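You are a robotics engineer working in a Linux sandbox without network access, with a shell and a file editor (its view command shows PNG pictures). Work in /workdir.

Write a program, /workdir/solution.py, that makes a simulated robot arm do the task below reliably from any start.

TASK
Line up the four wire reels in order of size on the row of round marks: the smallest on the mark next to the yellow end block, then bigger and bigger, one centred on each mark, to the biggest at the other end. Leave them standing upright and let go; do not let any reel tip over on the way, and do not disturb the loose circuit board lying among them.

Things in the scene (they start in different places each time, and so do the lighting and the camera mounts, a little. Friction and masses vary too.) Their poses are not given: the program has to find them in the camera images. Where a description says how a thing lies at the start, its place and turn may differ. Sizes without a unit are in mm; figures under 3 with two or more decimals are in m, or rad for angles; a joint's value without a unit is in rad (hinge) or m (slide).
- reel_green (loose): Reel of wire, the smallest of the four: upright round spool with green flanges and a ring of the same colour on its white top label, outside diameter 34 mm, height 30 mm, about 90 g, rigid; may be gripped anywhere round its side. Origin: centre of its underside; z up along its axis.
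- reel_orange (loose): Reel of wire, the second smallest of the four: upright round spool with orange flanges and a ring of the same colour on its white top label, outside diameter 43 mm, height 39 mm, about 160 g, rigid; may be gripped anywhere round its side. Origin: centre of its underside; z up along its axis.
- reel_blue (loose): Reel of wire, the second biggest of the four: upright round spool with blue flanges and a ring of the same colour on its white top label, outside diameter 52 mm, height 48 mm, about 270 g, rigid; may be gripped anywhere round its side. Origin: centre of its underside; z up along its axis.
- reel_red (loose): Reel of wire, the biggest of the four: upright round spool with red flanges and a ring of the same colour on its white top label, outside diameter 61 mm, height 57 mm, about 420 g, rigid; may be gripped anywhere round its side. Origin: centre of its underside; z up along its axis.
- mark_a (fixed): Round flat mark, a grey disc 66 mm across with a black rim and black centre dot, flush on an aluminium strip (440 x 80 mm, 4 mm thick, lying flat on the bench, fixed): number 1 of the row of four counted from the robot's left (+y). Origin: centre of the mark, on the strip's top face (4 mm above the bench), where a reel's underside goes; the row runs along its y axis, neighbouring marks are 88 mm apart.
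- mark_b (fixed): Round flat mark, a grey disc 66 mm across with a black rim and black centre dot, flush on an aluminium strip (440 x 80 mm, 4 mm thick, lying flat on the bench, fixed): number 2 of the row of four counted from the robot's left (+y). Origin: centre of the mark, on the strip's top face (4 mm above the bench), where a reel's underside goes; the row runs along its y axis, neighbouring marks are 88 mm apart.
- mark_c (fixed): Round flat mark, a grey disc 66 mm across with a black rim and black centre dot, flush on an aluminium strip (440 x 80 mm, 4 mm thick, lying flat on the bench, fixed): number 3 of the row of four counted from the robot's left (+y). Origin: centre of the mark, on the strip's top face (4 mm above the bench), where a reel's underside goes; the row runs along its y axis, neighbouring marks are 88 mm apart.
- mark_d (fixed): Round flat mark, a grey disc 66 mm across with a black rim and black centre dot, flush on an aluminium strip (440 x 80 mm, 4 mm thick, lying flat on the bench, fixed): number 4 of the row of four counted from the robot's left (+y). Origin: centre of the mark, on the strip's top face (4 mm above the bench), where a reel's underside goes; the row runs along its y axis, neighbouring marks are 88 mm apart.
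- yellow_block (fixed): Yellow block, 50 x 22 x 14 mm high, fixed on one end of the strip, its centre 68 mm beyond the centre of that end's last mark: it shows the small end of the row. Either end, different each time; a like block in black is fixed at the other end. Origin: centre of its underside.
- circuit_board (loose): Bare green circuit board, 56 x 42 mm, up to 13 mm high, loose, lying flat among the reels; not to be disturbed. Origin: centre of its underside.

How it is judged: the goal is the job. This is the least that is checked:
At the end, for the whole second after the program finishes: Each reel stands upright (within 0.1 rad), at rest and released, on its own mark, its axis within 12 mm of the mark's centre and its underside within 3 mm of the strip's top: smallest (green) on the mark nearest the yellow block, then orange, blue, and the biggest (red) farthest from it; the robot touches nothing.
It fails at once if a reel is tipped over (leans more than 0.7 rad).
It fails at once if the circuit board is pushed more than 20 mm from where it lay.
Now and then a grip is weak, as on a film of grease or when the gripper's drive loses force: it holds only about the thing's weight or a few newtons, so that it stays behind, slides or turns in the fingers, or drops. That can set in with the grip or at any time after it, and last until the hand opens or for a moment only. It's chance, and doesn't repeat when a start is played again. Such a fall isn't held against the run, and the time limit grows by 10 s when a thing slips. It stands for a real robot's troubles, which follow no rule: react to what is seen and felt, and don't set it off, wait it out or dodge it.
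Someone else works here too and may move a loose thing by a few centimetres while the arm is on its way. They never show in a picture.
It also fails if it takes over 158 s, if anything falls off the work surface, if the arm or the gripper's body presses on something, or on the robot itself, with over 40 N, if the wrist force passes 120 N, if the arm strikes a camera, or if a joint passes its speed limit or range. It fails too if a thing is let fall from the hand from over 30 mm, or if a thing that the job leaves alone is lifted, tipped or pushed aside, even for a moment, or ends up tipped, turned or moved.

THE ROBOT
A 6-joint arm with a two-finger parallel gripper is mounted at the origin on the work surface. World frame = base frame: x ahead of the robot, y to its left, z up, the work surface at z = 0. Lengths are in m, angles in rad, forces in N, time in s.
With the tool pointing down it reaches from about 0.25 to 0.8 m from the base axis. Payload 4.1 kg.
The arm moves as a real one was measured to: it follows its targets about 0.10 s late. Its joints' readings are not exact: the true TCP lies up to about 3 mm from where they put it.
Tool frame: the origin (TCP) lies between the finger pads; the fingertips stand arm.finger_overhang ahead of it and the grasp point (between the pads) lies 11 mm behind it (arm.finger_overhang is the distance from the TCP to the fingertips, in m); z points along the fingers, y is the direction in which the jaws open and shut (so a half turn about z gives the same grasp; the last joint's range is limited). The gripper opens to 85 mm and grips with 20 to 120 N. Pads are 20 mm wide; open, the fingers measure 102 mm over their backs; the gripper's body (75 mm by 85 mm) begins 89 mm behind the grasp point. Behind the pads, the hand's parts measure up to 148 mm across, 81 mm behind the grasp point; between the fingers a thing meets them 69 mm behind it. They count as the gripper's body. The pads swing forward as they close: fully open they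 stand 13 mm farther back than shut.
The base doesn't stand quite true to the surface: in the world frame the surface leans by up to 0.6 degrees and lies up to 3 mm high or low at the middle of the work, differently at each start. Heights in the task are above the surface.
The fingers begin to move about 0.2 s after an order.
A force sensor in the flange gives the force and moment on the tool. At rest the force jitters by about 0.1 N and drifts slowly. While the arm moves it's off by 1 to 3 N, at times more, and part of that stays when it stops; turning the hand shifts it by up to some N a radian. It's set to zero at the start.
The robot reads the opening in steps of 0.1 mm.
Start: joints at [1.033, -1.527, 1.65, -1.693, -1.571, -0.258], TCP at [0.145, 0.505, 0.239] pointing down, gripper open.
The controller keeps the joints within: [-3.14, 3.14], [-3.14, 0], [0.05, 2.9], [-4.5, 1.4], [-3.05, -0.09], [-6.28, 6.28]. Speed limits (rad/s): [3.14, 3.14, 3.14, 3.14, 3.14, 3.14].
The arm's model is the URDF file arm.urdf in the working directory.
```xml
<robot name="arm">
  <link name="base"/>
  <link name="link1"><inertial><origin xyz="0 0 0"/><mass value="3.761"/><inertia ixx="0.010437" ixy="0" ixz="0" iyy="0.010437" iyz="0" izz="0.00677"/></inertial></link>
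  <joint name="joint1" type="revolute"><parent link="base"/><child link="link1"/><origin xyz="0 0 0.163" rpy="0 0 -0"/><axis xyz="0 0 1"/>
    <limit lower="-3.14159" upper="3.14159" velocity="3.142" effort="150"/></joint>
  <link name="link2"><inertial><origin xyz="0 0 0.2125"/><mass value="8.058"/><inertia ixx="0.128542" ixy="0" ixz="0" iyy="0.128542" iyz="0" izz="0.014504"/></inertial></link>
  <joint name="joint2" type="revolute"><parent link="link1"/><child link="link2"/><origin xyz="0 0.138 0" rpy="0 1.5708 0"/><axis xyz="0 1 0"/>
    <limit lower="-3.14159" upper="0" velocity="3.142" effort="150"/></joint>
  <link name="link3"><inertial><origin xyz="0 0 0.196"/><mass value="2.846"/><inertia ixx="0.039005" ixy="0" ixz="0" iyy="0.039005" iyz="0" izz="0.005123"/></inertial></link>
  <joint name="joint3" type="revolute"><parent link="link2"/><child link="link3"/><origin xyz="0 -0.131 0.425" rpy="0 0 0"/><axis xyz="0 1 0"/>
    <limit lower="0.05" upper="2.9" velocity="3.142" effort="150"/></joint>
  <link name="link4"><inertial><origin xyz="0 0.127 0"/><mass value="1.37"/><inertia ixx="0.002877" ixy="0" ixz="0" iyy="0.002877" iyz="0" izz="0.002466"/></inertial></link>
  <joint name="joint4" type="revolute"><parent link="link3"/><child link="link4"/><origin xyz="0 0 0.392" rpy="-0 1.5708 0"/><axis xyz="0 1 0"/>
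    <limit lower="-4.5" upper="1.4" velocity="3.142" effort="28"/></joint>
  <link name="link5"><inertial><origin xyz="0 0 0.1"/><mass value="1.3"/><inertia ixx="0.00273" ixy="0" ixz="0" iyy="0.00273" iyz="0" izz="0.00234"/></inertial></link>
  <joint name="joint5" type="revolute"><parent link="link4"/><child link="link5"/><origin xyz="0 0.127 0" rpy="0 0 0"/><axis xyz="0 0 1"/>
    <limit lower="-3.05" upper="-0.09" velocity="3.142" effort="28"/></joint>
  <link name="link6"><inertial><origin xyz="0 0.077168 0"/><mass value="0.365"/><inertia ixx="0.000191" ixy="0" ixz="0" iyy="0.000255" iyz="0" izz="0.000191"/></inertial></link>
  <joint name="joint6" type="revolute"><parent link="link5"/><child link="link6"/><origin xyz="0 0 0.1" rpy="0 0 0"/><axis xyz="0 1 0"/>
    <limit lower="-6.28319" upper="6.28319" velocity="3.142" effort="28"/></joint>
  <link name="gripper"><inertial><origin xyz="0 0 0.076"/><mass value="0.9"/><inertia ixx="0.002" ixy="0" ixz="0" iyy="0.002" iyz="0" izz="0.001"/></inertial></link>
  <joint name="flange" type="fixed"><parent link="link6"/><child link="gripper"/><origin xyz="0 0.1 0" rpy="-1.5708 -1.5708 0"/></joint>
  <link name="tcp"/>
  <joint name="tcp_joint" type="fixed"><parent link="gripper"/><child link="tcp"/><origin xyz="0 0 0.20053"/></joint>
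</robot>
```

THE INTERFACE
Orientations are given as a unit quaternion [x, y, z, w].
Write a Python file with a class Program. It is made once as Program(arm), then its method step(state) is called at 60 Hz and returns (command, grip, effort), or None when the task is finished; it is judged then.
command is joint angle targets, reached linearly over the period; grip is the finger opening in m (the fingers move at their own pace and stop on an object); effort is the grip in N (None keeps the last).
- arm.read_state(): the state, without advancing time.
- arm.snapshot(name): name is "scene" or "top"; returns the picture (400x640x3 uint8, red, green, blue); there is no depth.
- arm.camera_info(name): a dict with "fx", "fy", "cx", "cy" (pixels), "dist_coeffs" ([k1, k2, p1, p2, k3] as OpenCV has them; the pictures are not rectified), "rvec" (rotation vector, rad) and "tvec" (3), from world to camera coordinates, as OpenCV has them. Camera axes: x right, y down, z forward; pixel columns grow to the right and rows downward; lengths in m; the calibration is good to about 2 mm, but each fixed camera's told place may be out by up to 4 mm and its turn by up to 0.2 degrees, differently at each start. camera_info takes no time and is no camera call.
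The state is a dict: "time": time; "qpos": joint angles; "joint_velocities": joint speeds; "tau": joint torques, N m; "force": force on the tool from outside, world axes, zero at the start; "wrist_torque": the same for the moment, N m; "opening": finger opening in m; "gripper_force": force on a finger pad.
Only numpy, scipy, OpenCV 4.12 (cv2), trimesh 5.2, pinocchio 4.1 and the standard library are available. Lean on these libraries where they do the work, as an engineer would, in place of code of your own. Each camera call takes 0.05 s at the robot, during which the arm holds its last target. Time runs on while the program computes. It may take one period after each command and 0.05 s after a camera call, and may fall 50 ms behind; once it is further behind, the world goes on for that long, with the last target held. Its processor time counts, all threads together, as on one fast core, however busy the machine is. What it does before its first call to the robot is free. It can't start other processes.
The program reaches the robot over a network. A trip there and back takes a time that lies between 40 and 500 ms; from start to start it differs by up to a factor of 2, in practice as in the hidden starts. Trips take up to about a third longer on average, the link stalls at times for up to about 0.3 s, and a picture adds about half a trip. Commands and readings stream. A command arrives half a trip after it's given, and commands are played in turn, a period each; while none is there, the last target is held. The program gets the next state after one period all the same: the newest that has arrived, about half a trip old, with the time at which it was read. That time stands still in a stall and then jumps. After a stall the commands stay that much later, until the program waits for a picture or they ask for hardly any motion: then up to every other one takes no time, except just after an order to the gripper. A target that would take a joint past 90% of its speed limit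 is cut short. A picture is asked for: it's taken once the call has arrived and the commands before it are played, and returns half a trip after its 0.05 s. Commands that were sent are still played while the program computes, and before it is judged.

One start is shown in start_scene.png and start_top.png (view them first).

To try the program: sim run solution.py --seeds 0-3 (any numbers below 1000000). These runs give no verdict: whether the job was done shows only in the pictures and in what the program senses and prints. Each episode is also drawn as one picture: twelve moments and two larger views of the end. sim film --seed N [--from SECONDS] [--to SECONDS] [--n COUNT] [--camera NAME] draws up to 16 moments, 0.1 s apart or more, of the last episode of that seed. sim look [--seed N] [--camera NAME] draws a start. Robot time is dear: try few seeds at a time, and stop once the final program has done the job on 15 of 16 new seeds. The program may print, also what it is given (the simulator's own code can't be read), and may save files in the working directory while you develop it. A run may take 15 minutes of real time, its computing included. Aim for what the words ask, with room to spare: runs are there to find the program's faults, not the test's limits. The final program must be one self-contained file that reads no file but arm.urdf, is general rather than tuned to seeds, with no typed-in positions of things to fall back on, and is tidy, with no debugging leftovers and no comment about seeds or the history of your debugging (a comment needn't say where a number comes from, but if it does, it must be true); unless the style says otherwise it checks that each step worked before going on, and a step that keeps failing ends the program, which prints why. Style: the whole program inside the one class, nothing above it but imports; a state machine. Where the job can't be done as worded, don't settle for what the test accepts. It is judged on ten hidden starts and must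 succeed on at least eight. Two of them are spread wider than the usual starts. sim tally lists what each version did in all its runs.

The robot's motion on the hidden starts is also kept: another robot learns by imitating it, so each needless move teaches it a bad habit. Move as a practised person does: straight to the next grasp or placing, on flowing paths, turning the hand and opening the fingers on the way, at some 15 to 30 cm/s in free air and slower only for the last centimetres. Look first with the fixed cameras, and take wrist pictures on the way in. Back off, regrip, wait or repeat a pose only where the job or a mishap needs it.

```bash
cd /workdir; ls -la; cat arm.urdf | head -5; sim --help; nproc
```

View /workdir/start_scene.png

View /workdir/start_top.png

```text
total 712
drwxr-xr-x  3 agent agent   4096 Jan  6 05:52 .
drwxr-xr-x 23 root  root    4096 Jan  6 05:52 ..
-rw-r--r--  1 agent agent   2854 Jan  1  1970 arm.urdf
drwxr-xr-x  2 agent agent   4096 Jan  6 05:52 pics
-rw-r--r--  1 agent agent 365847 Jan  1  1970 start_scene.png
-rw-r--r--  1 agent agent 340606 Jan  1  1970 start_top.png
<robot name="arm">
  <link name="base"/>
  <link name="link1"><inertial><origin xyz="0 0 0"/><mass value="3.761"/><inertia ixx="0.010437" ixy="0" ixz="0" iyy="0.010437" iyz="0" izz="0.00677"/></inertial></link>
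  <joint name="joint1" type="revolute"><parent link="base"/><child link="link1"/><origin xyz="0 0 0.163" rpy="0 0 -0"/><axis xyz="0 0 1"/>
    <limit lower="-3.14159" upper="3.14159" velocity="3.142" effort="150"/></joint>
usage: sim [-h] {run,look,film,tally} ...

positional arguments:
  {run,look,film,tally}

options:
  -h, --help            show this help message and exit
4
```

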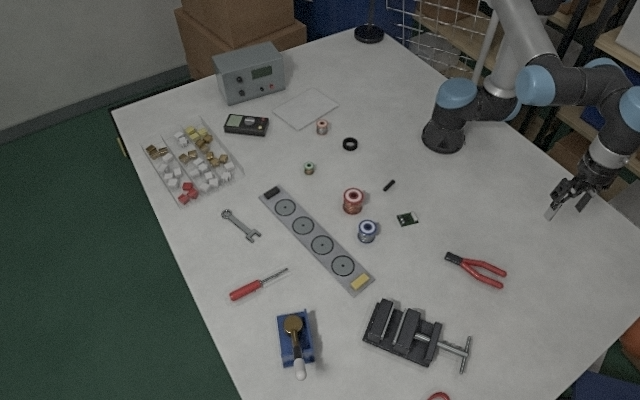

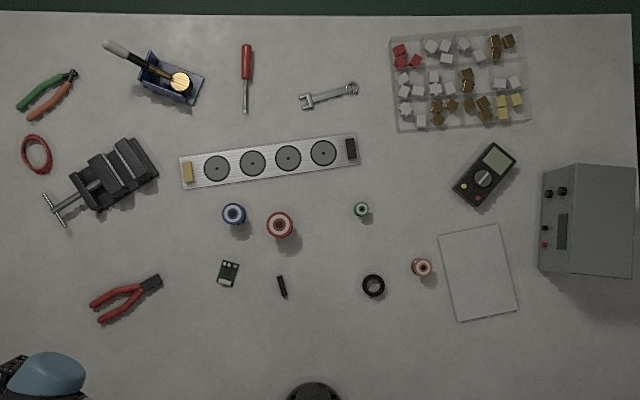

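```bash
cd /workdir; ls pics; for c in run look film tally; do sim $c --help; done; for s in 1 2 3 4 5 6; do sim look --seed $s; done; ls -R . ; sim tally
```

```text
usage: sim run [-h] [--seeds SEEDS] [--film] program

positional arguments:
  program

options:
  -h, --help     show this help message and exit
  --seeds SEEDS
  --film
usage: sim look [-h] [--seed SEED] [--camera CAMERA]

options:
  -h, --help       show this help message and exit
  --seed SEED
  --camera CAMERA
usage: sim film [-h] [--seed SEED] [--from START] [--to STOP] [--n N]
                [--camera CAMERA]

options:
  -h, --help       show this help message and exit
  --seed SEED
  --from START
  --to STOP
  --n N
  --camera CAMERA
usage: sim tally [-h] [program]

positional arguments:
  program

options:
  -h, --help  show this help message and exit
picture: /workdir/pics/look_1.png
picture: /workdir/pics/look_2.png
picture: /workdir/pics/look_3.png
picture: /workdir/pics/look_4.png
picture: /workdir/pics/look_5.png
picture: /workdir/pics/look_6.png
.:
arm.urdf
pics
start_scene.png
start_top.png

./pics:
look_1.png
look_2.png
look_3.png
look_4.png
look_5.png
look_6.png
no runs yet
```

```bash
cd /workdir; python3 -c "
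import cv2
for i in range(1,7): print(cv2.imread(f'pics/look_{i}.png').shape)"; python3 -c "import matplotlib; print('mpl')"
```

View /workdir/pics/look_1.png

```text
(400, 640, 3)
(400, 640, 3)
(400, 640, 3)
(400, 640, 3)
(400, 640, 3)
(400, 640, 3)
Traceback (most recent call last):
  File "<string>", line 1, in <module>
    import matplotlib; print('mpl')
    ^^^^^^^^^^^^^^^^^
ModuleNotFoundError: No module named 'matplotlib'
```

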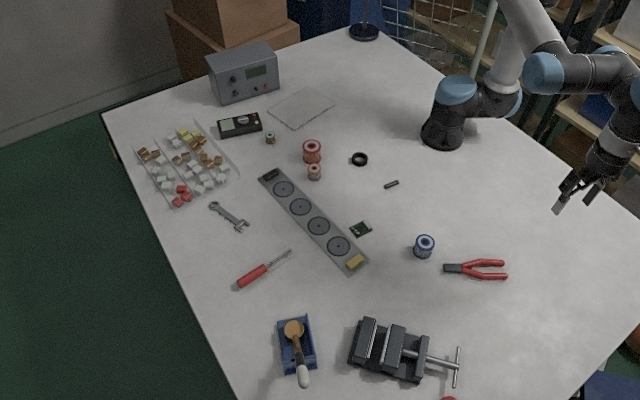

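```bash
cd /workdir; mkdir -p data; cat > capture.py <<'E'
import numpy as np, pickle, time, os
class Program:
    def __init__(s, arm):
        s.arm=arm
        print([a for a in dir(arm) if not a.startswith('_')], arm.finger_overhang)
    def step(s, st):
        a=s.arm; d={'st':st}
        for c in ('top','scene'):
            d[c]=a.snapshot(c); d[c+'_info']=a.camera_info(c); print(a.read_state()['time'])
        d['top2']=a.snapshot('top')
        n=len(os.listdir('/workdir/data'))
        pickle.dump(d,open(f'/workdir/data/cap_{time.time_ns()}.pkl','wb'))
        print(st, d['top_info'], d['scene_info'])
        return None
E
time sim run capture.py --seeds 0-1; ls data
```

```bash
cd /workdir; mkdir -p looks; for s in $(seq 0 11); do sim look --seed $s --camera top >/dev/null; cp pics/look_$s*.png looks/ ; done; ls pics looks
```

```text
seed 0: ran (2.28 s)
  peaks (forces smoothed over 0.04 s; joint_speed as a share of its limit): {'wrist_N': 0.02, 'joint_speed': 0.0}
  printed:
    ['Unreachable', 'camera_info', 'finger_overhang', 'read_state', 'snapshot'] 0.008
    0.2333
    0.5417
    {'time': 0.0, 'qpos': array([ 1.0329  , -1.527108,  1.649616, -1.6932  , -1.5708  , -0.25812 ]), 'joint_velocities': array([ 5.37724053e-04, -5.98942866e-04, -7.94791491e-04, -1.06018509e-03,
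           -5.33184375e-04,  3.40880569e-05]), 'tau': array([ 2.39999215e-03, -2.49292427e+01, -2.29376673e+01, -2.51098828e+00,
           -3.84419303e-03,  3.89409706e-03]), 'force': array([0., 0., 0.]), 'wrist_torque': array([-4.09593247e-05, -5.76310784e-04,  3.48616387e-04]), 'gripper_force': 0.0, 'opening': 0.08536} {'fx': 485.78209825892645, 'fy': 485.78209825892645, 'cx': 318.33605610563876, 'cy': 203.5014956251647, 'dist_coeffs': array([0.05204768, 0.        , 0.        , 0.        , 0.        ]), 'rvec': array([ 2.15832568, -2.17153401,  0.11265173]), 'tvec': array([-0.00925347,  0.51934899,  1.12509556])} {'fx': 408.4455608064038, 'fy': 408.4455608064038, 'cx': 323.04953681092525, 'cy': 194.8136083174484, 'dist_coeffs': array([-0.08352083,  0.        ,  0.        ,  0.        ,  0.        ]), 'rvec': array([ 0.77062202,  2.68821553, -0.9371415 ]), 'tvec': array([ 0.42378755, -0.19045786,  1.45331773])}
seed 1: ran (3.01 s)
  peaks (forces smoothed over 0.04 s; joint_speed as a share of its limit): {'wrist_N': 0.04, 'joint_speed': 0.0}
  printed:
    ['Unreachable', 'camera_info', 'finger_overhang', 'read_state', 'snapshot'] 0.008
    0.375
    0.9417
    {'time': 0.0, 'qpos': array([ 1.0329  , -1.527096,  1.649604, -1.6932  , -1.5708  , -0.258096]), 'joint_velocities': array([-3.98854964e-04,  1.00026487e-04, -1.02868069e-03,  7.63995558e-05,
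            8.98640261e-04,  1.27395620e-03]), 'tau': array([-2.41726157e-01, -2.45569280e+01, -2.29714021e+01, -2.52517311e+00,
            6.93808418e-04,  9.17692356e-03]), 'force': array([0., 0., 0.]), 'wrist_torque': array([0.00667977, 0.00445292, 0.00251701]), 'gripper_force': 0.0, 'opening': 0.08536} {'fx': 485.78209825892645, 'fy': 485.78209825892645, 'cx': 318.33605610563876, 'cy': 203.5014956251647, 'dist_coeffs': array([0.05204768, 0.        , 0.        , 0.        , 0.        ]), 'rvec': array([ 2.14382368, -2.187583  ,  0.11732457]), 'tvec': array([0.01053352, 0.51738638, 1.14585476])} {'fx': 408.4455608064038, 'fy': 408.4455608064038, 'cx': 323.04953681092525, 'cy': 194.8136083174484, 'dist_coeffs': array([-0.08352083,  0.        ,  0.        ,  0.        ,  0.        ]), 'rvec': array([ 0.79836638,  2.66504533, -0.94263794]), 'tvec': array([ 0.41359312, -0.20739813,  1.42087551])}
2 run
cap_1799214820463719394.pkl
cap_1799214821555455902.pkl

real	0m6.167s
user	0m0.030s
sys	0m0.007s
```

```text
looks:
look_1.png
look_10.png
look_11.png
look_2.png
look_3.png
look_4.png
look_5.png
look_6.png
look_7.png
look_8.png
look_9.png

pics:
look_1.png
look_10.png
look_11.png
look_12.png
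look_13.png
look_14.png
look_15.png
look_16.png
look_17.png
look_18.png
look_2.png
look_3.png
look_4.png
look_5.png
look_6.png
look_7.png
look_8.png
look_9.png
cp: cannot stat 'pics/look_0*.png': No such file or directory
```

```bash
cd /workdir; rm -r looks; python3 -c "
import cv2,numpy as np
im=[cv2.imread(f'pics/look_{i}.png') for i in range(7,19)]
cv2.imwrite('m.png',np.vstack([np.hstack(im[i:i+3]) for i in range(0,12,3)]))
"
```

View /workdir/m.png

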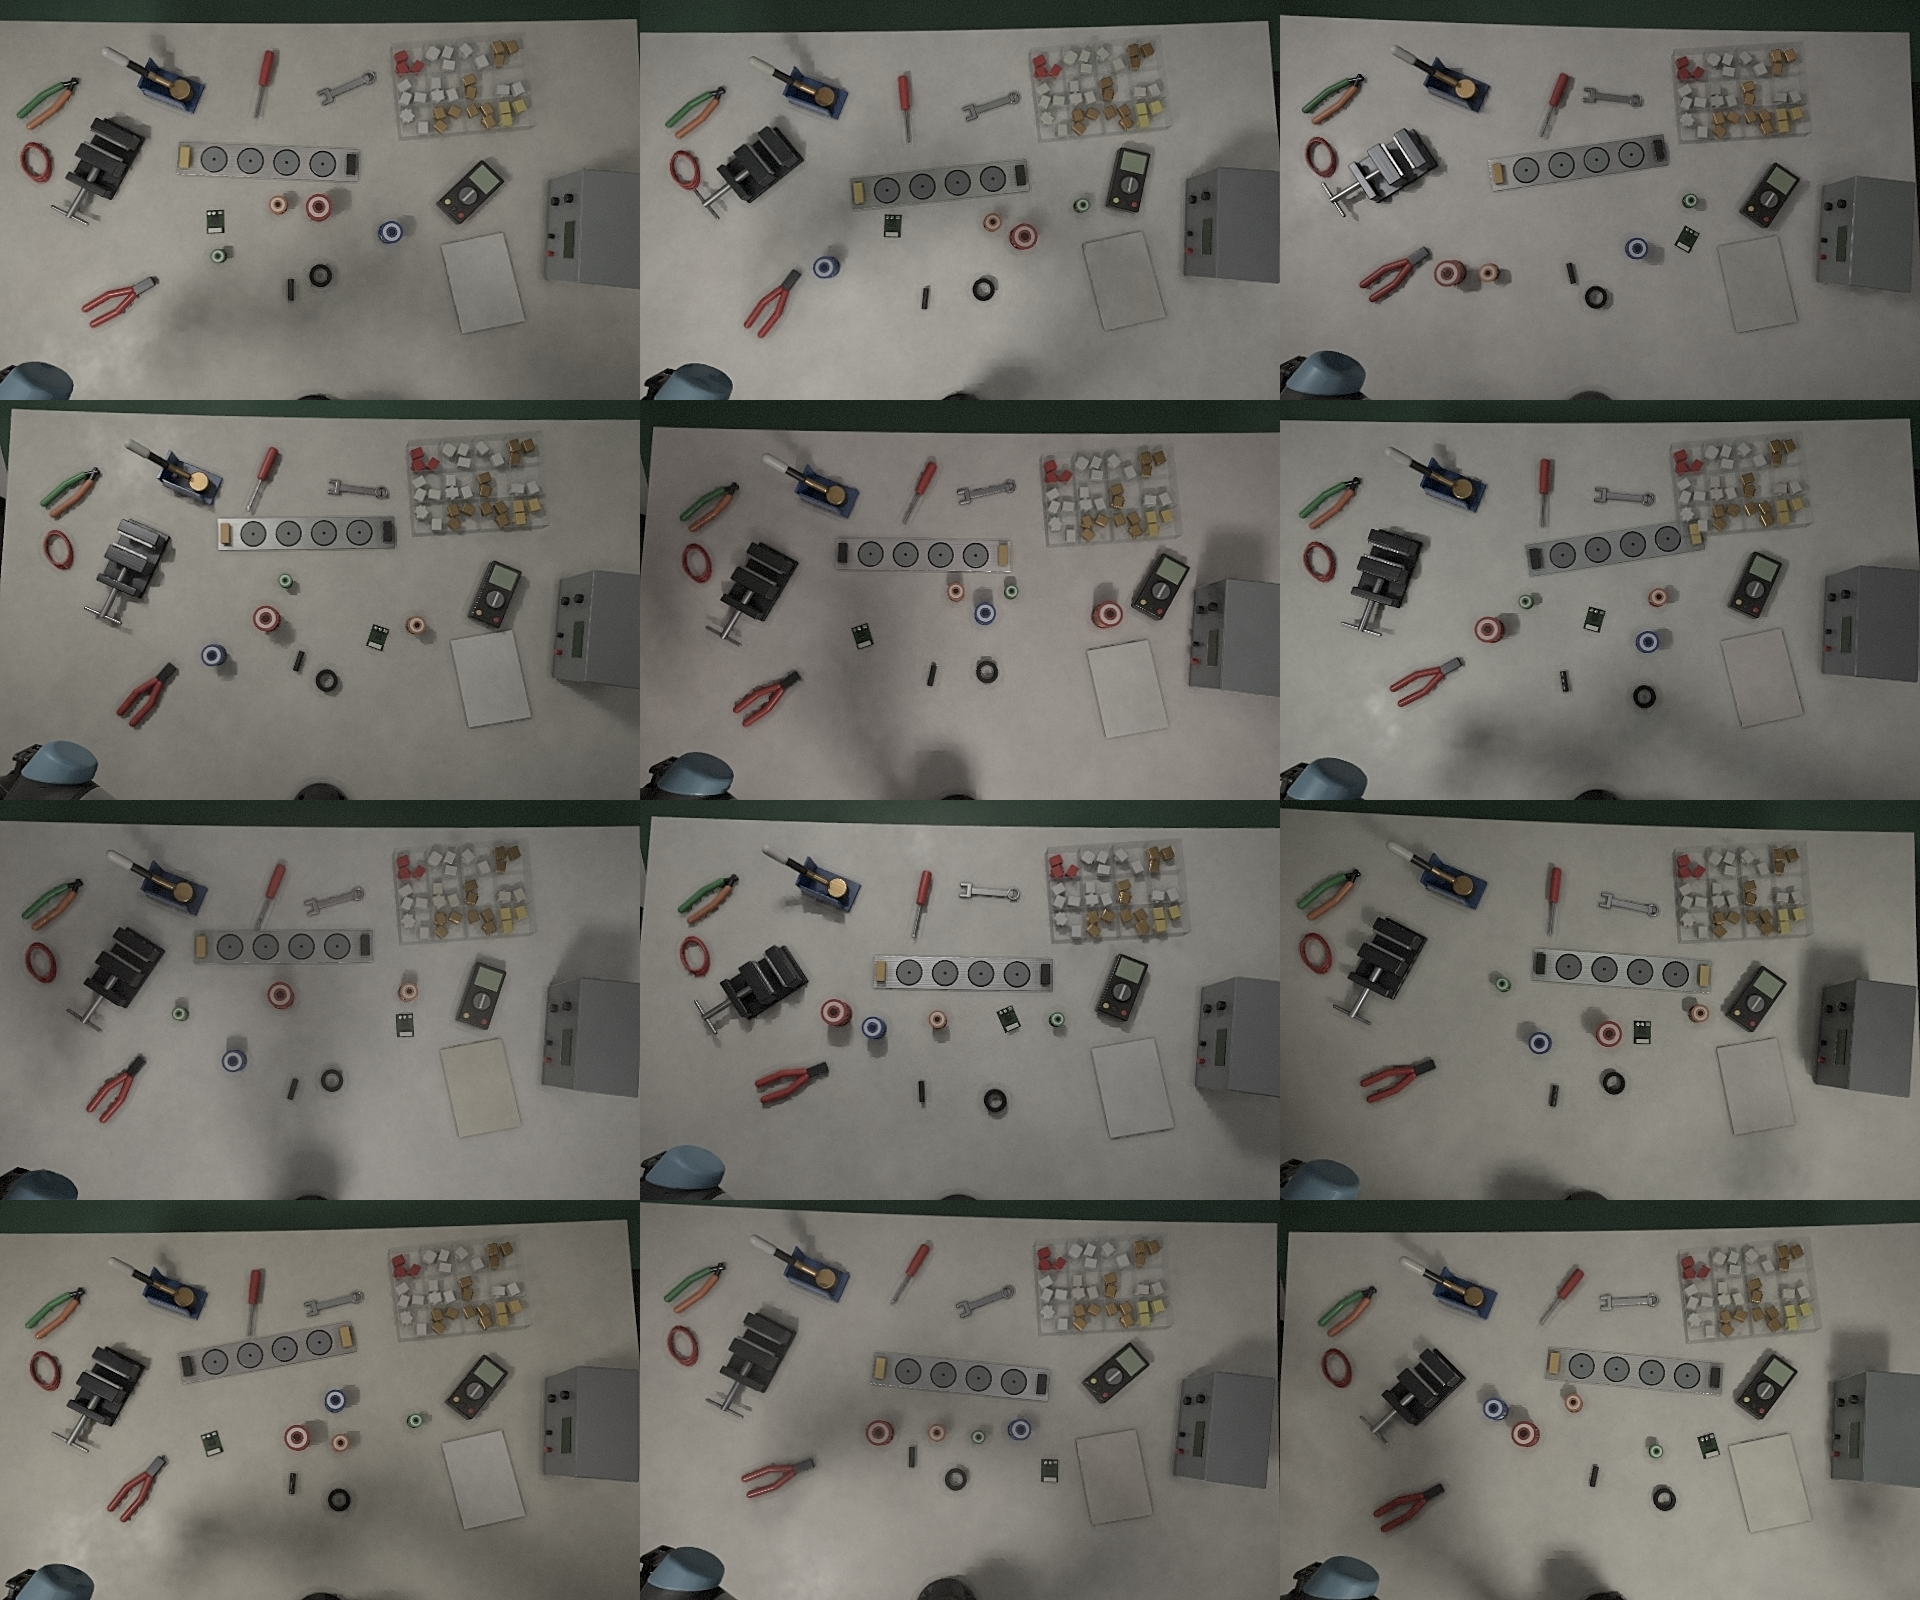

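```bash
cd /workdir; sed -i '/print(st, d/d; /dir(arm)/d' capture.py; sim run capture.py --seeds 2-11 | grep -v peaks | tr '\n' ' '; cat > v.py <<'E'
import pickle,glob,cv2,numpy as np
D=[pickle.load(open(f,'rb')) for f in sorted(glob.glob('data/cap*'))]
for d in D:
    for c in ('top','scene'):
        i=d[c+'_info'];R=cv2.Rodrigues(i['rvec'])[0];print(np.round(-R.T@i['tvec'],3),end=' ')
    print()
d=D[0]
a=cv2.resize(d['top'][130:300,170:420],None,fx=6,fy=6,interpolation=cv2.INTER_CUBIC)
b=cv2.resize(d['scene'][130:300,220:470],None,fx=6,fy=6,interpolation=cv2.INTER_CUBIC)
cv2.imwrite('m.png',np.vstack([a,b])[...,::-1])
E
python3 v.py
```

View /workdir/m.png

```text
seed 2: ran (2.8 s)   printed:     0.35     0.8583 seed 3: ran (2.74 s)   printed:     0.3333     0.7833 seed 4: ran (2.49 s)   printed:     0.3     0.6833 seed 5: ran (3.01 s)   printed:     0.4667     1.0167 seed 6: ran (2.96 s)   printed:     0.375     0.8583 seed 7: ran (2.56 s)   printed:     0.275     0.7 seed 8: ran (2.4 s)   printed:     0.2833     0.625 seed 9: ran (2.58 s)   printed:     0.2833     0.7 seed 10: ran (2.57 s)   printed:     0.2917     0.6583 seed 11: ran (2.56 s)   printed:     0.3167     0.7167 10 run [ 0.396 -0.016  1.174] [0.929 0.662 1.013] 
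[3.910e-01 1.000e-03 1.195e+00] [0.939 0.647 0.966] 
[ 0.389 -0.01   1.202] [0.951 0.684 0.993] 
[ 0.392 -0.002  1.195] [0.938 0.654 0.999] 
[0.39  0.003 1.185] [0.935 0.646 0.998] 
[0.388 0.01  1.196] [0.947 0.666 0.999] 
[ 0.373 -0.017  1.178] [0.919 0.641 0.977] 
[0.416 0.012 1.188] [0.964 0.667 0.966] 
[ 0.426 -0.015  1.189] [0.937 0.659 1.   ] 
[0.397 0.004 1.198] [0.944 0.677 0.974] 
[ 0.425 -0.012  1.206] [0.939 0.667 0.992] 
[ 0.383 -0.003  1.201] [0.92  0.687 0.99 ]
```

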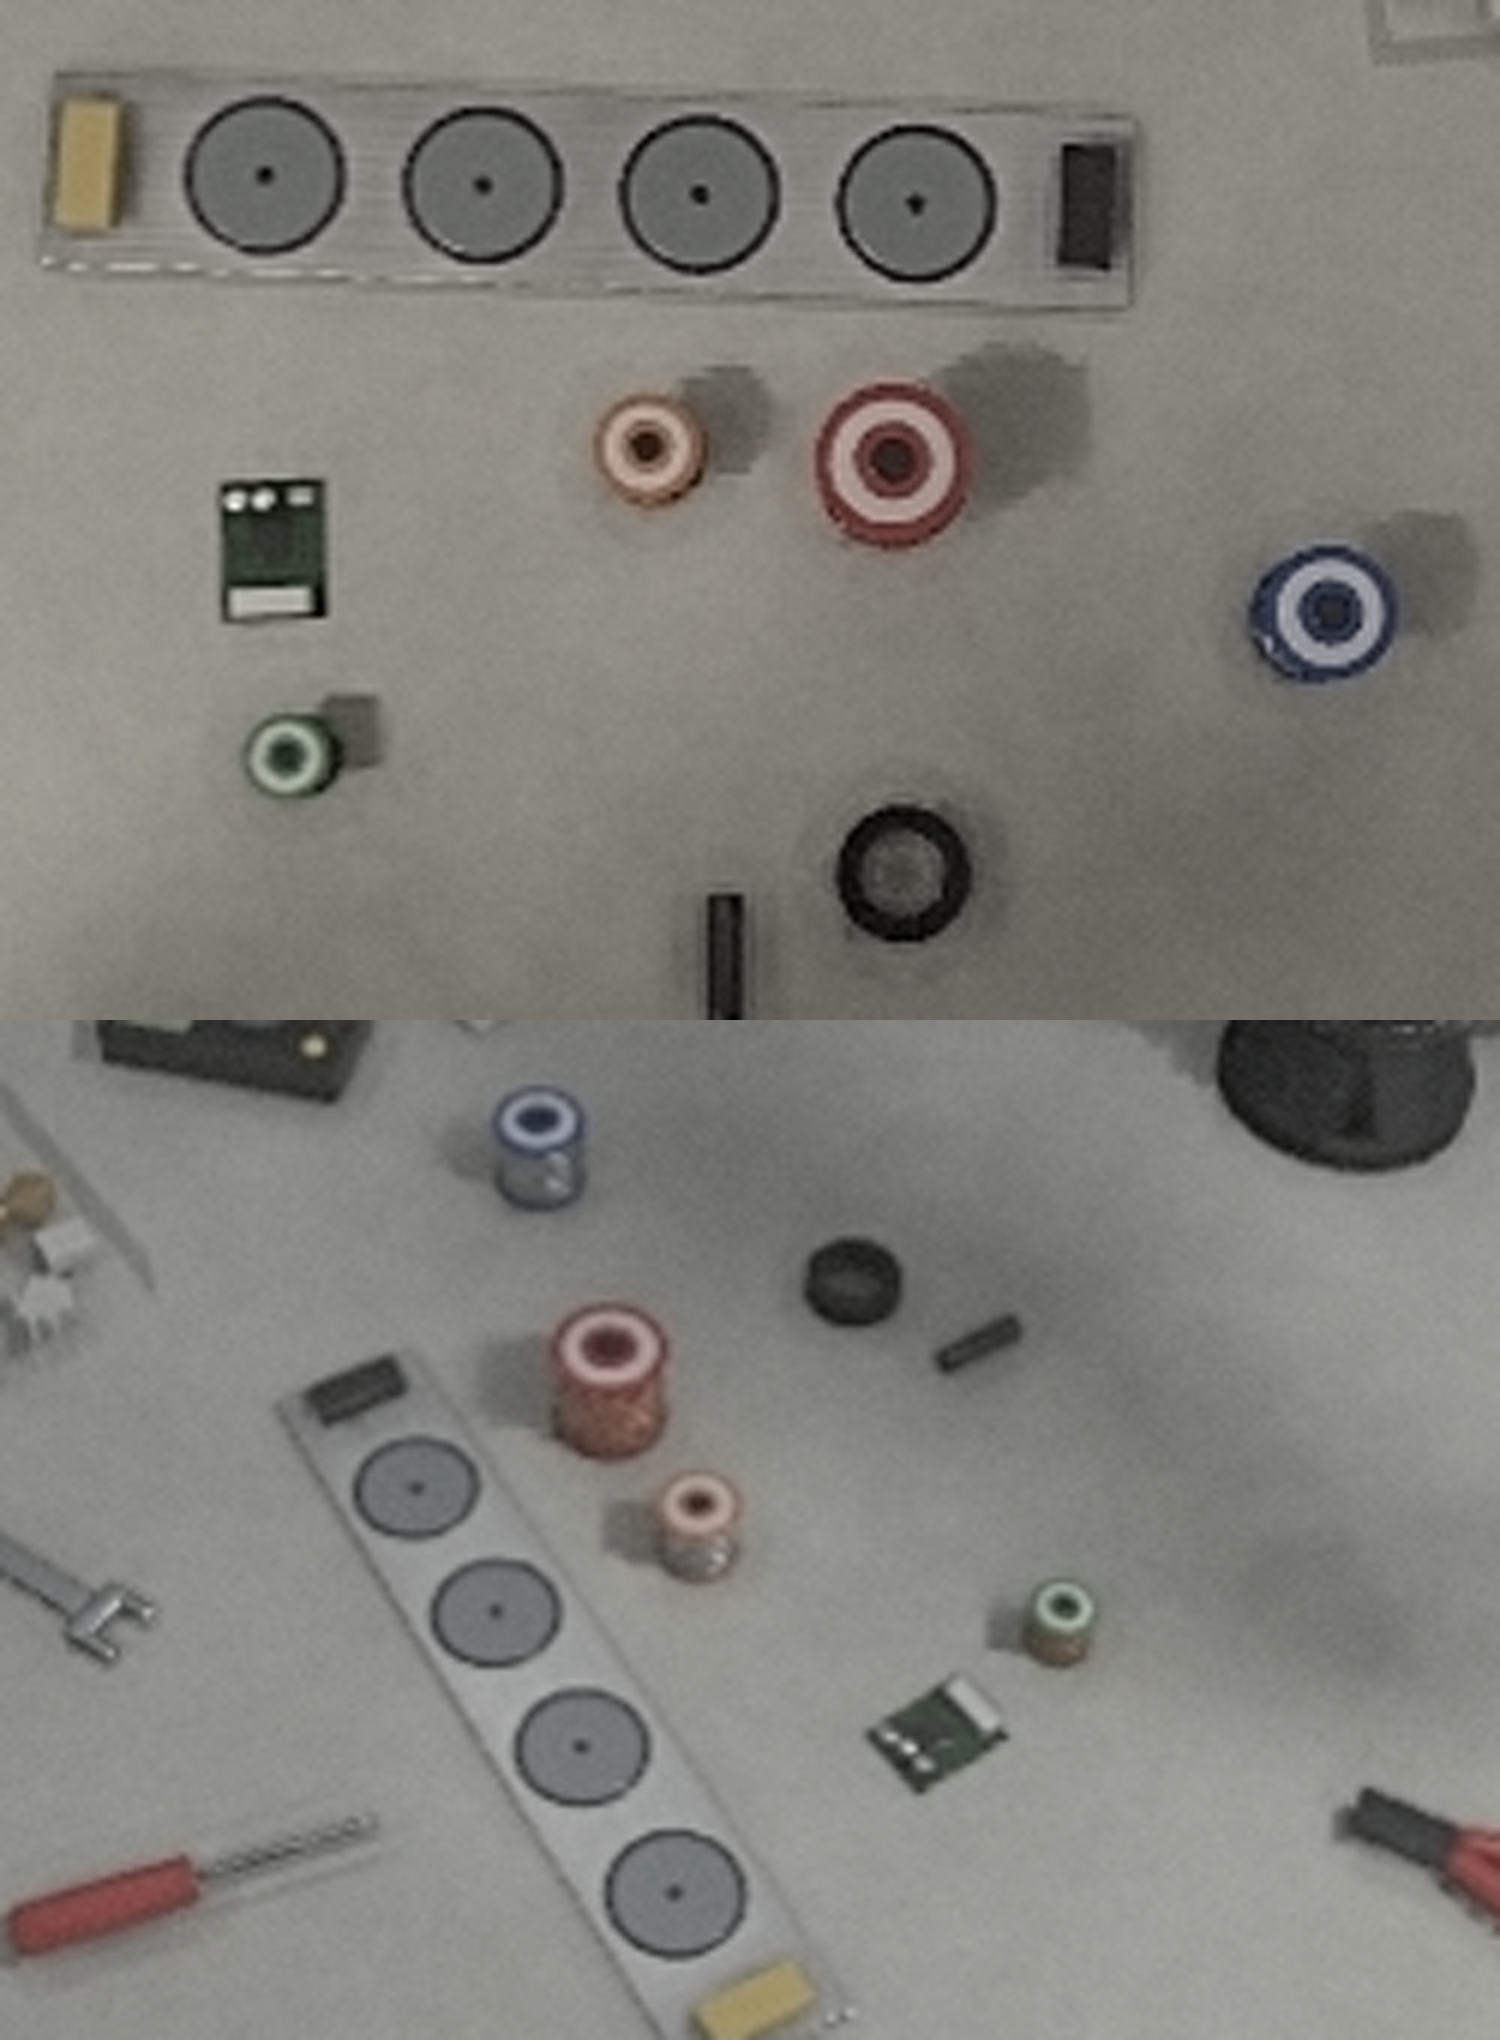

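```bash
cd /workdir; cat > v.py <<'E'
import pickle,glob,cv2,numpy as np, pinocchio as pin
np.set_printoptions(precision=2,suppress=True,linewidth=200)
D=[pickle.load(open(f,'rb')) for f in sorted(glob.glob('data/cap*'))]
def rect(d,c,z,x0,y0,nx,ny,s):
    i=d[c+'_info'];K=np.array([[i['fx'],0,i['cx']],[0,i['fy'],i['cy']],[0,0,1]])
    im=cv2.undistort(d[c],K,i['dist_coeffs']);R=cv2.Rodrigues(i['rvec'])[0]
    H=K@np.c_[R[:,0]*s,R[:,1]*s,R@[x0,y0,z]+i['tvec']]
    return cv2.warpPerspective(im,H,(nx,ny),flags=cv2.INTER_CUBIC|cv2.WARP_INVERSE_MAP).astype('f4')
RE={'g':(.017,.03,(50,110,60)),'o':(.0215,.039,(180,110,60)),'b':(.026,.048,(40,55,120)),'r':(.0305,.057,(150,45,45))}
rows=[]
for k,(R,h,col) in RE.items():
  for c in('top','scene'):
    s=.001;n=int(R/s)+2;y,x=np.mgrid[-n:n+1,-n:n+1];r=np.hypot(x,y)*s/R
    T=np.full(r.shape+(3,),140.,'f4');T[r<1]=col;T[r<.78]=190;T[r<.45]=col;T[r<.25]=40;T=cv2.GaussianBlur(T,(0,0),1.3)
    P=[];sc=[];pos=[]
    for d in D:
        im=rect(d,c,h,.25,-.42,450,840,s);m=cv2.matchTemplate(im,T,cv2.TM_CCOEFF_NORMED)
        _,v,_,(u,w)=cv2.minMaxLoc(m);sc.append(v);p=im[w:w+2*n+1,u:u+2*n+1];P.append(p);pos.append((.25+(u+n)*s,-.42+(w+n)*s))
    print(k,c,np.array(sc));M=np.median(P,0)
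    if c=='top':
        print(np.array(pos).T)
        print(np.array([M[(r>=a)&(r<a+.07)].mean(0) for a in np.arange(0,1.1,.07)]).T.round())
    rows.append(np.hstack([cv2.resize(p,(120,120)) for p in P+[M]]))
cv2.imwrite('m.png',np.vstack(rows)[...,::-1].clip(0,255))
m=pin.buildModelFromUrdf('arm.urdf');dd=m.createData();pin.framesForwardKinematics(m,dd,D[0]['st']['qpos']);print(dd.oMf[m.getFrameId('tcp')])
E
python3 v.py
```

View /workdir/m.png

```text
g top [0.71 0.76 0.81 0.71 0.74 0.77 0.71 0.77 0.73 0.79 0.9  0.83]
[[ 0.4   0.51  0.55  0.55  0.52  0.53  0.48  0.56  0.5   0.48  0.42  0.4 ]
 [ 0.22 -0.3  -0.12  0.1   0.17 -0.23 -0.22  0.21  0.32 -0.24 -0.07 -0.13]]
[[ 23.  20.  25.  37.  55.  73.  96. 124. 140. 140. 120.  94.  76.  72.  80.  91.]
 [ 35.  32.  37.  48.  65.  83. 106. 133. 150. 149. 129. 103.  85.  78.  85.  96.]
 [ 20.  18.  23.  33.  51.  69.  92. 119. 136. 135. 115.  89.  71.  65.  73.  85.]]
g scene [0.72 0.52 0.56 0.74 0.62 0.54 0.52 0.47 0.56 0.59 0.56 0.54]
o top [0.76 0.73 0.79 0.79 0.75 0.67 0.69 0.66 0.73 0.82 0.78 0.75]
[[ 0.52  0.47  0.55  0.45  0.52  0.35  0.47  0.5   0.55  0.43  0.43  0.52]
 [ 0.08 -0.08  0.01 -0.22 -0.15  0.25  0.06 -0.26 -0.23 -0.05  0.04  0.07]]
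[[ 45.  42.  42.  59.  89. 107. 119. 141. 158. 157. 139. 115. 104. 102. 104. 111.]
 [ 29.  24.  23.  39.  68.  87. 100. 122. 139. 139. 120.  96.  84.  83.  87.  97.]
 [ 20.  16.  13.  29.  58.  76.  89. 111. 127. 127. 108.  84.  73.  72.  77.  87.]]
o scene [0.78 0.64 0.71 0.74 0.64 0.68 0.73 0.51 0.59 0.76 0.59 0.6 ]
b top [0.86 0.77 0.86 0.8  0.87 0.85 0.79 0.87 0.8  0.87 0.85 0.86]
[[ 0.45  0.37  0.5   0.37  0.42  0.41  0.45  0.42  0.39  0.53  0.44  0.51]
 [-0.18  0.32 -0.06  0.26 -0.12 -0.1   0.21  0.12  0.18 -0.04 -0.16  0.26]]
[[ 37.  35.  32.  35.  44.  51.  76. 122. 143. 144. 128.  82.  50.  56.  82. 102.]
 [ 39.  37.  35.  38.  48.  54.  78. 123. 144. 145. 129.  85.  53.  59.  84. 103.]
 [ 45.  46.  46.  51.  61.  67.  88. 131. 151. 153. 138.  96.  65.  70.  92. 107.]]
b scene [0.83 0.7  0.75 0.88 0.8  0.79 0.84 0.56 0.83 0.83 0.79 0.68]
r top [0.84 0.78 0.81 0.77 0.72 0.71 0.74 0.81 0.81 0.82 0.77 0.83]
[[ 0.51  0.43  0.5   0.46  0.45  0.35  0.48  0.44  0.54  0.44  0.42  0.44]
 [-0.01 -0.15 -0.35  0.14  0.25  0.34  0.3  -0.04  0.08  0.05  0.17  0.19]]
[[ 50.  51.  52.  59.  81.  87.  96. 139. 158. 160. 149. 105.  85.  90. 107. 118.]
 [ 41.  38.  33.  35.  52.  57.  69. 117. 139. 140. 124.  76.  54.  60.  83. 101.]
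 [ 39.  36.  31.  33.  49.  53.  65. 112. 135. 136. 119.  71.  49.  55.  79.  95.]]
r scene [0.81 0.7  0.71 0.85 0.77 0.78 0.81 0.32 0.73 0.83 0.69 0.58]
  R =
    0.276137     0.961118 -5.05287e-05
    0.961118    -0.276137 -9.87999e-05
-0.000108911 -2.12817e-05           -1
  p = 0.144979 0.504565 0.239149

[ WARN:0@5.519] global loadsave.cpp:1063 imwrite_ Unsupported depth image for selected encoder is fallbacked to CV_8U.
```

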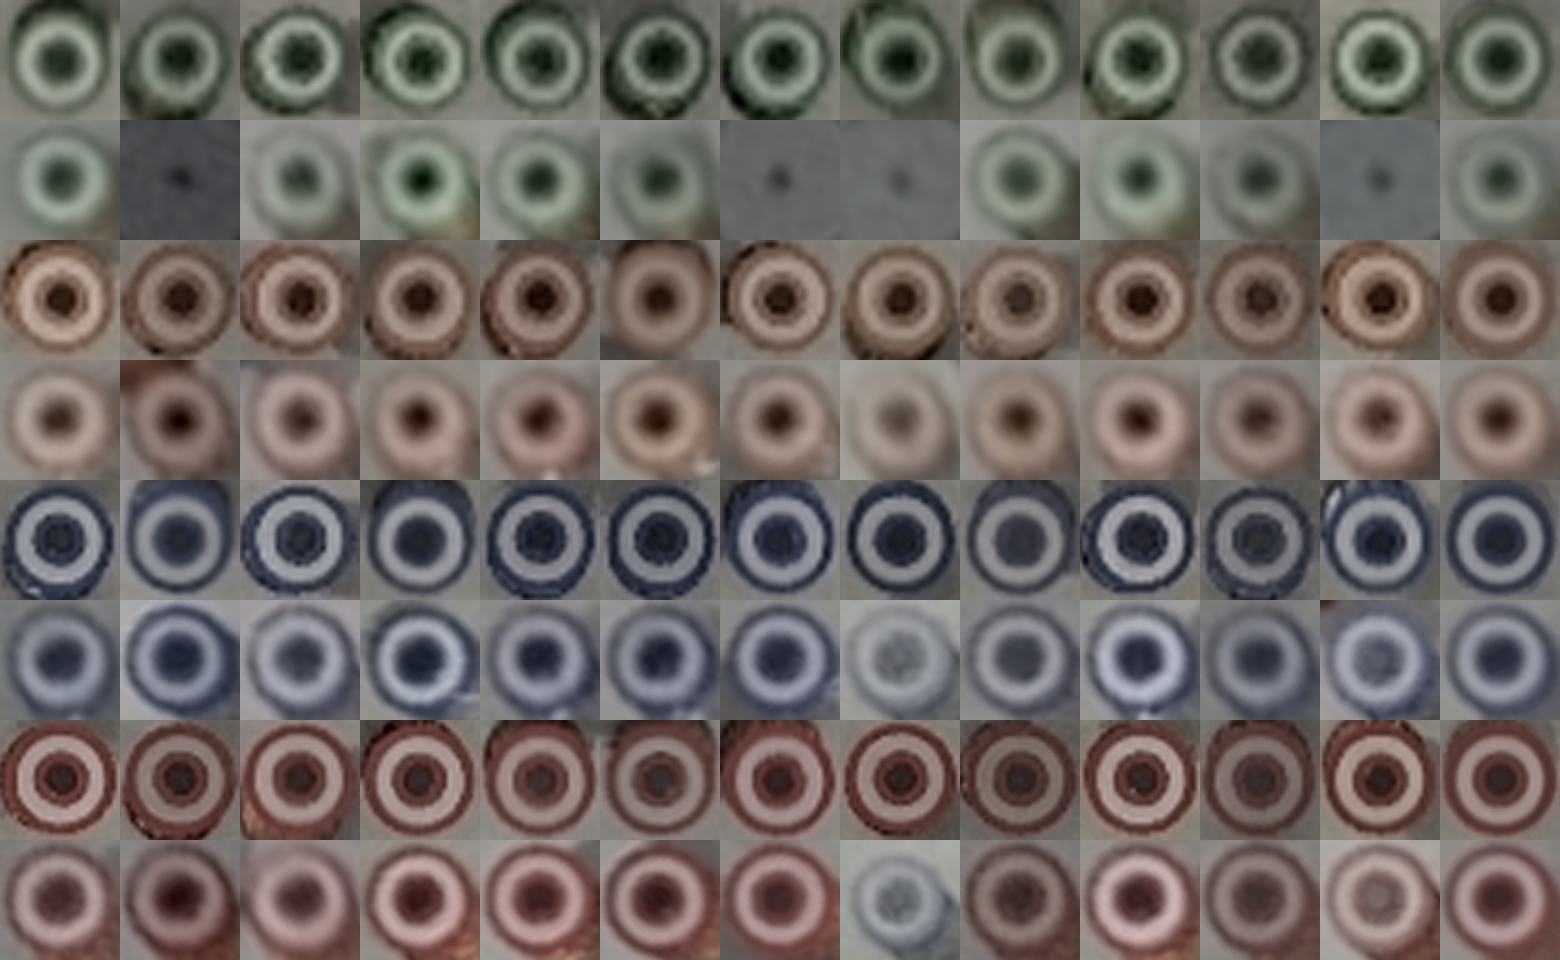

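```bash
cd /workdir; cat > v2.py <<'E'
exec(open('v.py').read().split('rows=[]')[0])
out=[]
for k,(R,h,col) in RE.items():
  res={'top':[],'scene':[]}
  for d in D:
    s=.002;n=int(R/s)+1;y,x=np.mgrid[-n:n+1,-n:n+1];r=np.hypot(x,y)*s/R
    for c in('top','scene'):
        N=4*n+12;yy,xx=np.mgrid[-N:N+1,-N:N+1];rr=np.hypot(xx,yy)*s/4/R
        f={'g':.45,'o':.6,'b':.3,'r':.4}[k]
        T=np.full(rr.shape,.8,'f4');T[rr<1]=f;T[rr<.78]=1;T[rr<.46]=f;T[rr<.26]=.2
        T=cv2.GaussianBlur(T,(0,0),(1.3 if c=='top' else 2.4)*2)[12:-12:4,12:-12:4].copy()
        im=rect(d,c,h,.25,-.45,240,450,s);g=im.mean(2)
        M=(r<.95).astype('f4')
        m=cv2.matchTemplate(g,T,cv2.TM_CCOEFF_NORMED,mask=M);m=np.nan_to_num(m,posinf=0,neginf=0)
        if c=='top': _,v,_,(u,w)=cv2.minMaxLoc(m*(1)); 
        if c=='top':
            T3=np.full(r.shape+(3,),140.,'f4');T3[r<1]=col;T3[r<.78]=190;T3[r<.45]=col;T3[r<.25]=40
            _,v,_,(u,w)=cv2.minMaxLoc(cv2.matchTemplate(im,cv2.GaussianBlur(T3,(0,0),.7),cv2.TM_CCOEFF_NORMED))
        sub=m[w-7:w+8,u-7:u+8];_,v,_,(a,b)=cv2.minMaxLoc(sub);U,W=u-7+a,w-7+b
        wb=np.median(im.reshape(-1,3),0)
        p=(im[W:W+2*n+1,U:U+2*n+1]/wb)[r<1].mean(0);p/=p.mean()
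        ch=complex(p[0]-(p[1]+p[2])/2,(p[1]-p[2])*.866)
        res[c].append((v,np.degrees(np.angle(ch)),abs(ch),(U-u)*2,(W-w)*2))
  for c in res: print(k,c);print(np.array(res[c]).T)
cv2.imwrite('m.png',np.vstack([cv2.resize(D[i]['scene'][100:320,200:520],None,fx=4,fy=4,interpolation=cv2.INTER_CUBIC) for i in (7,1)])[...,::-1])
E
python3 v2.py
```

View /workdir/m.png

```text
g top
[[  0.94   0.92   0.91   0.93   0.93   0.93   0.92   0.96   0.9    0.92   0.91   0.91]
 [136.38 122.16 135.65 132.72 125.74 123.58 136.92 129.86 114.96 140.28 125.36 127.74]
 [  0.08   0.11   0.11   0.11   0.11   0.12   0.11   0.12   0.11   0.11   0.08   0.1 ]
 [  0.     0.     2.     0.     0.     0.     0.     0.     0.     0.     0.    -2.  ]
 [  0.     0.     0.     0.     0.     0.     0.     0.     0.     0.     0.     0.  ]]
g scene
[[  0.94   0.9    0.88   0.93   0.94   0.85   0.87   0.88   0.89   0.89   0.88   0.83]
 [134.   109.42 131.71 125.35 118.32 110.17 122.85 129.24 111.02 127.58 112.19 111.95]
 [  0.06   0.07   0.07   0.09   0.09   0.07   0.07   0.06   0.09   0.07   0.05   0.06]
 [-14.     6.     0.     2.     0.    -4.    -2.     2.     2.    -6.     0.     2.  ]
 [ -6.    -2.    -2.     4.    -2.    10.     2.     0.     0.     4.     2.     0.  ]]
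o top
[[ 0.97  0.95  0.97  0.93  0.96  0.94  0.93  0.95  0.92  0.95  0.9   0.95]
 [13.65 17.26 15.19 13.73 11.88 16.38 15.9  15.57 20.49 10.96 14.7  14.57]
 [ 0.2   0.22  0.19  0.19  0.24  0.21  0.19  0.2   0.18  0.19  0.18  0.22]
 [ 0.    0.    0.    2.    0.    0.    0.    0.    0.    0.    0.    0.  ]
 [ 0.    0.    0.    0.    0.    0.    0.    0.    0.    0.    2.    0.  ]]
o scene
[[  0.97   0.96   0.95   0.95   0.9    0.96   0.96   0.88   0.91   0.97   0.91   0.94]
 [ 13.53  15.1   15.1   10.66  10.62  19.57  14.64  12.3   19.58  11.27  12.4   13.1 ]
 [  0.15   0.22   0.14   0.16   0.18   0.21   0.16   0.11   0.17   0.16   0.16   0.16]
 [-12.     4.     0.     4.     2.    -4.    -4.     2.     4.    -6.     0.     4.  ]
 [ -6.    -2.    -2.     6.    -2.     4.     2.     0.     0.     2.     2.     2.  ]]
b top
[[   0.94    0.94    0.91    0.96    0.95    0.92    0.93    0.92    0.93    0.93    0.94    0.97]
 [-130.98 -134.4  -137.81 -130.64 -128.26 -131.16 -131.53 -130.87 -132.39 -130.75 -132.22 -132.99]
 [   0.22    0.19    0.2     0.18    0.21    0.21    0.21    0.2     0.13    0.21    0.18    0.22]
 [   0.      0.      2.      0.      0.      0.      0.      0.      0.      0.      0.      0.  ]
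 [   0.      0.      0.      0.      0.     -2.      2.      0.      0.      0.      0.      0.  ]]
b scene
[[   0.94    0.94    0.95    0.96    0.95    0.94    0.98    0.87    0.96    0.95    0.94    0.94]
 [-129.7  -132.67 -135.62 -133.02 -127.71 -131.46 -130.68 -131.31 -127.53 -129.37 -129.78 -131.07]
 [   0.16    0.2     0.14    0.2     0.16    0.16    0.19    0.09    0.1     0.17    0.14    0.16]
 [ -10.      6.      0.      2.      2.     -2.     -4.      2.      2.     -6.      0.      4.  ]
 [  -4.     -4.     -2.      4.     -2.      8.      2.      2.      0.      4.      2.      2.  ]]
r top
[[ 0.95  0.94  0.95  0.96  0.95  0.92  0.95  0.94  0.92  0.95  0.94  0.97]
 [-2.82  0.8   0.65 -3.68 -0.78  1.1  -1.78 -0.81  5.65 -5.29  1.54  2.01]
 [ 0.26  0.28  0.23  0.24  0.25  0.21  0.26  0.27  0.24  0.21  0.2   0.25]
 [ 0.    0.    0.    0.    0.    0.    0.    0.    2.    0.    0.    0.  ]
 [ 0.    0.    0.    0.    0.    2.    0.    0.    0.    0.    0.    0.  ]]
r scene
[[  0.95   0.95   0.94   0.98   0.96   0.97   0.97   0.57   0.95   0.97   0.94   0.9 ]
 [ -2.4    0.97   3.03  -2.21  -0.48   2.73  -1.1   -8.91   5.61  -3.97   1.19   0.13]
 [  0.2    0.26   0.18   0.24   0.27   0.27   0.28   0.09   0.21   0.19   0.2    0.14]
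 [-12.     4.     0.     2.    -2.    -6.    -2.     4.     4.    -6.     0.     4.  ]
 [ -4.    -2.    -2.     4.    -4.     4.     0.     2.     0.     2.     2.     2.  ]]
```

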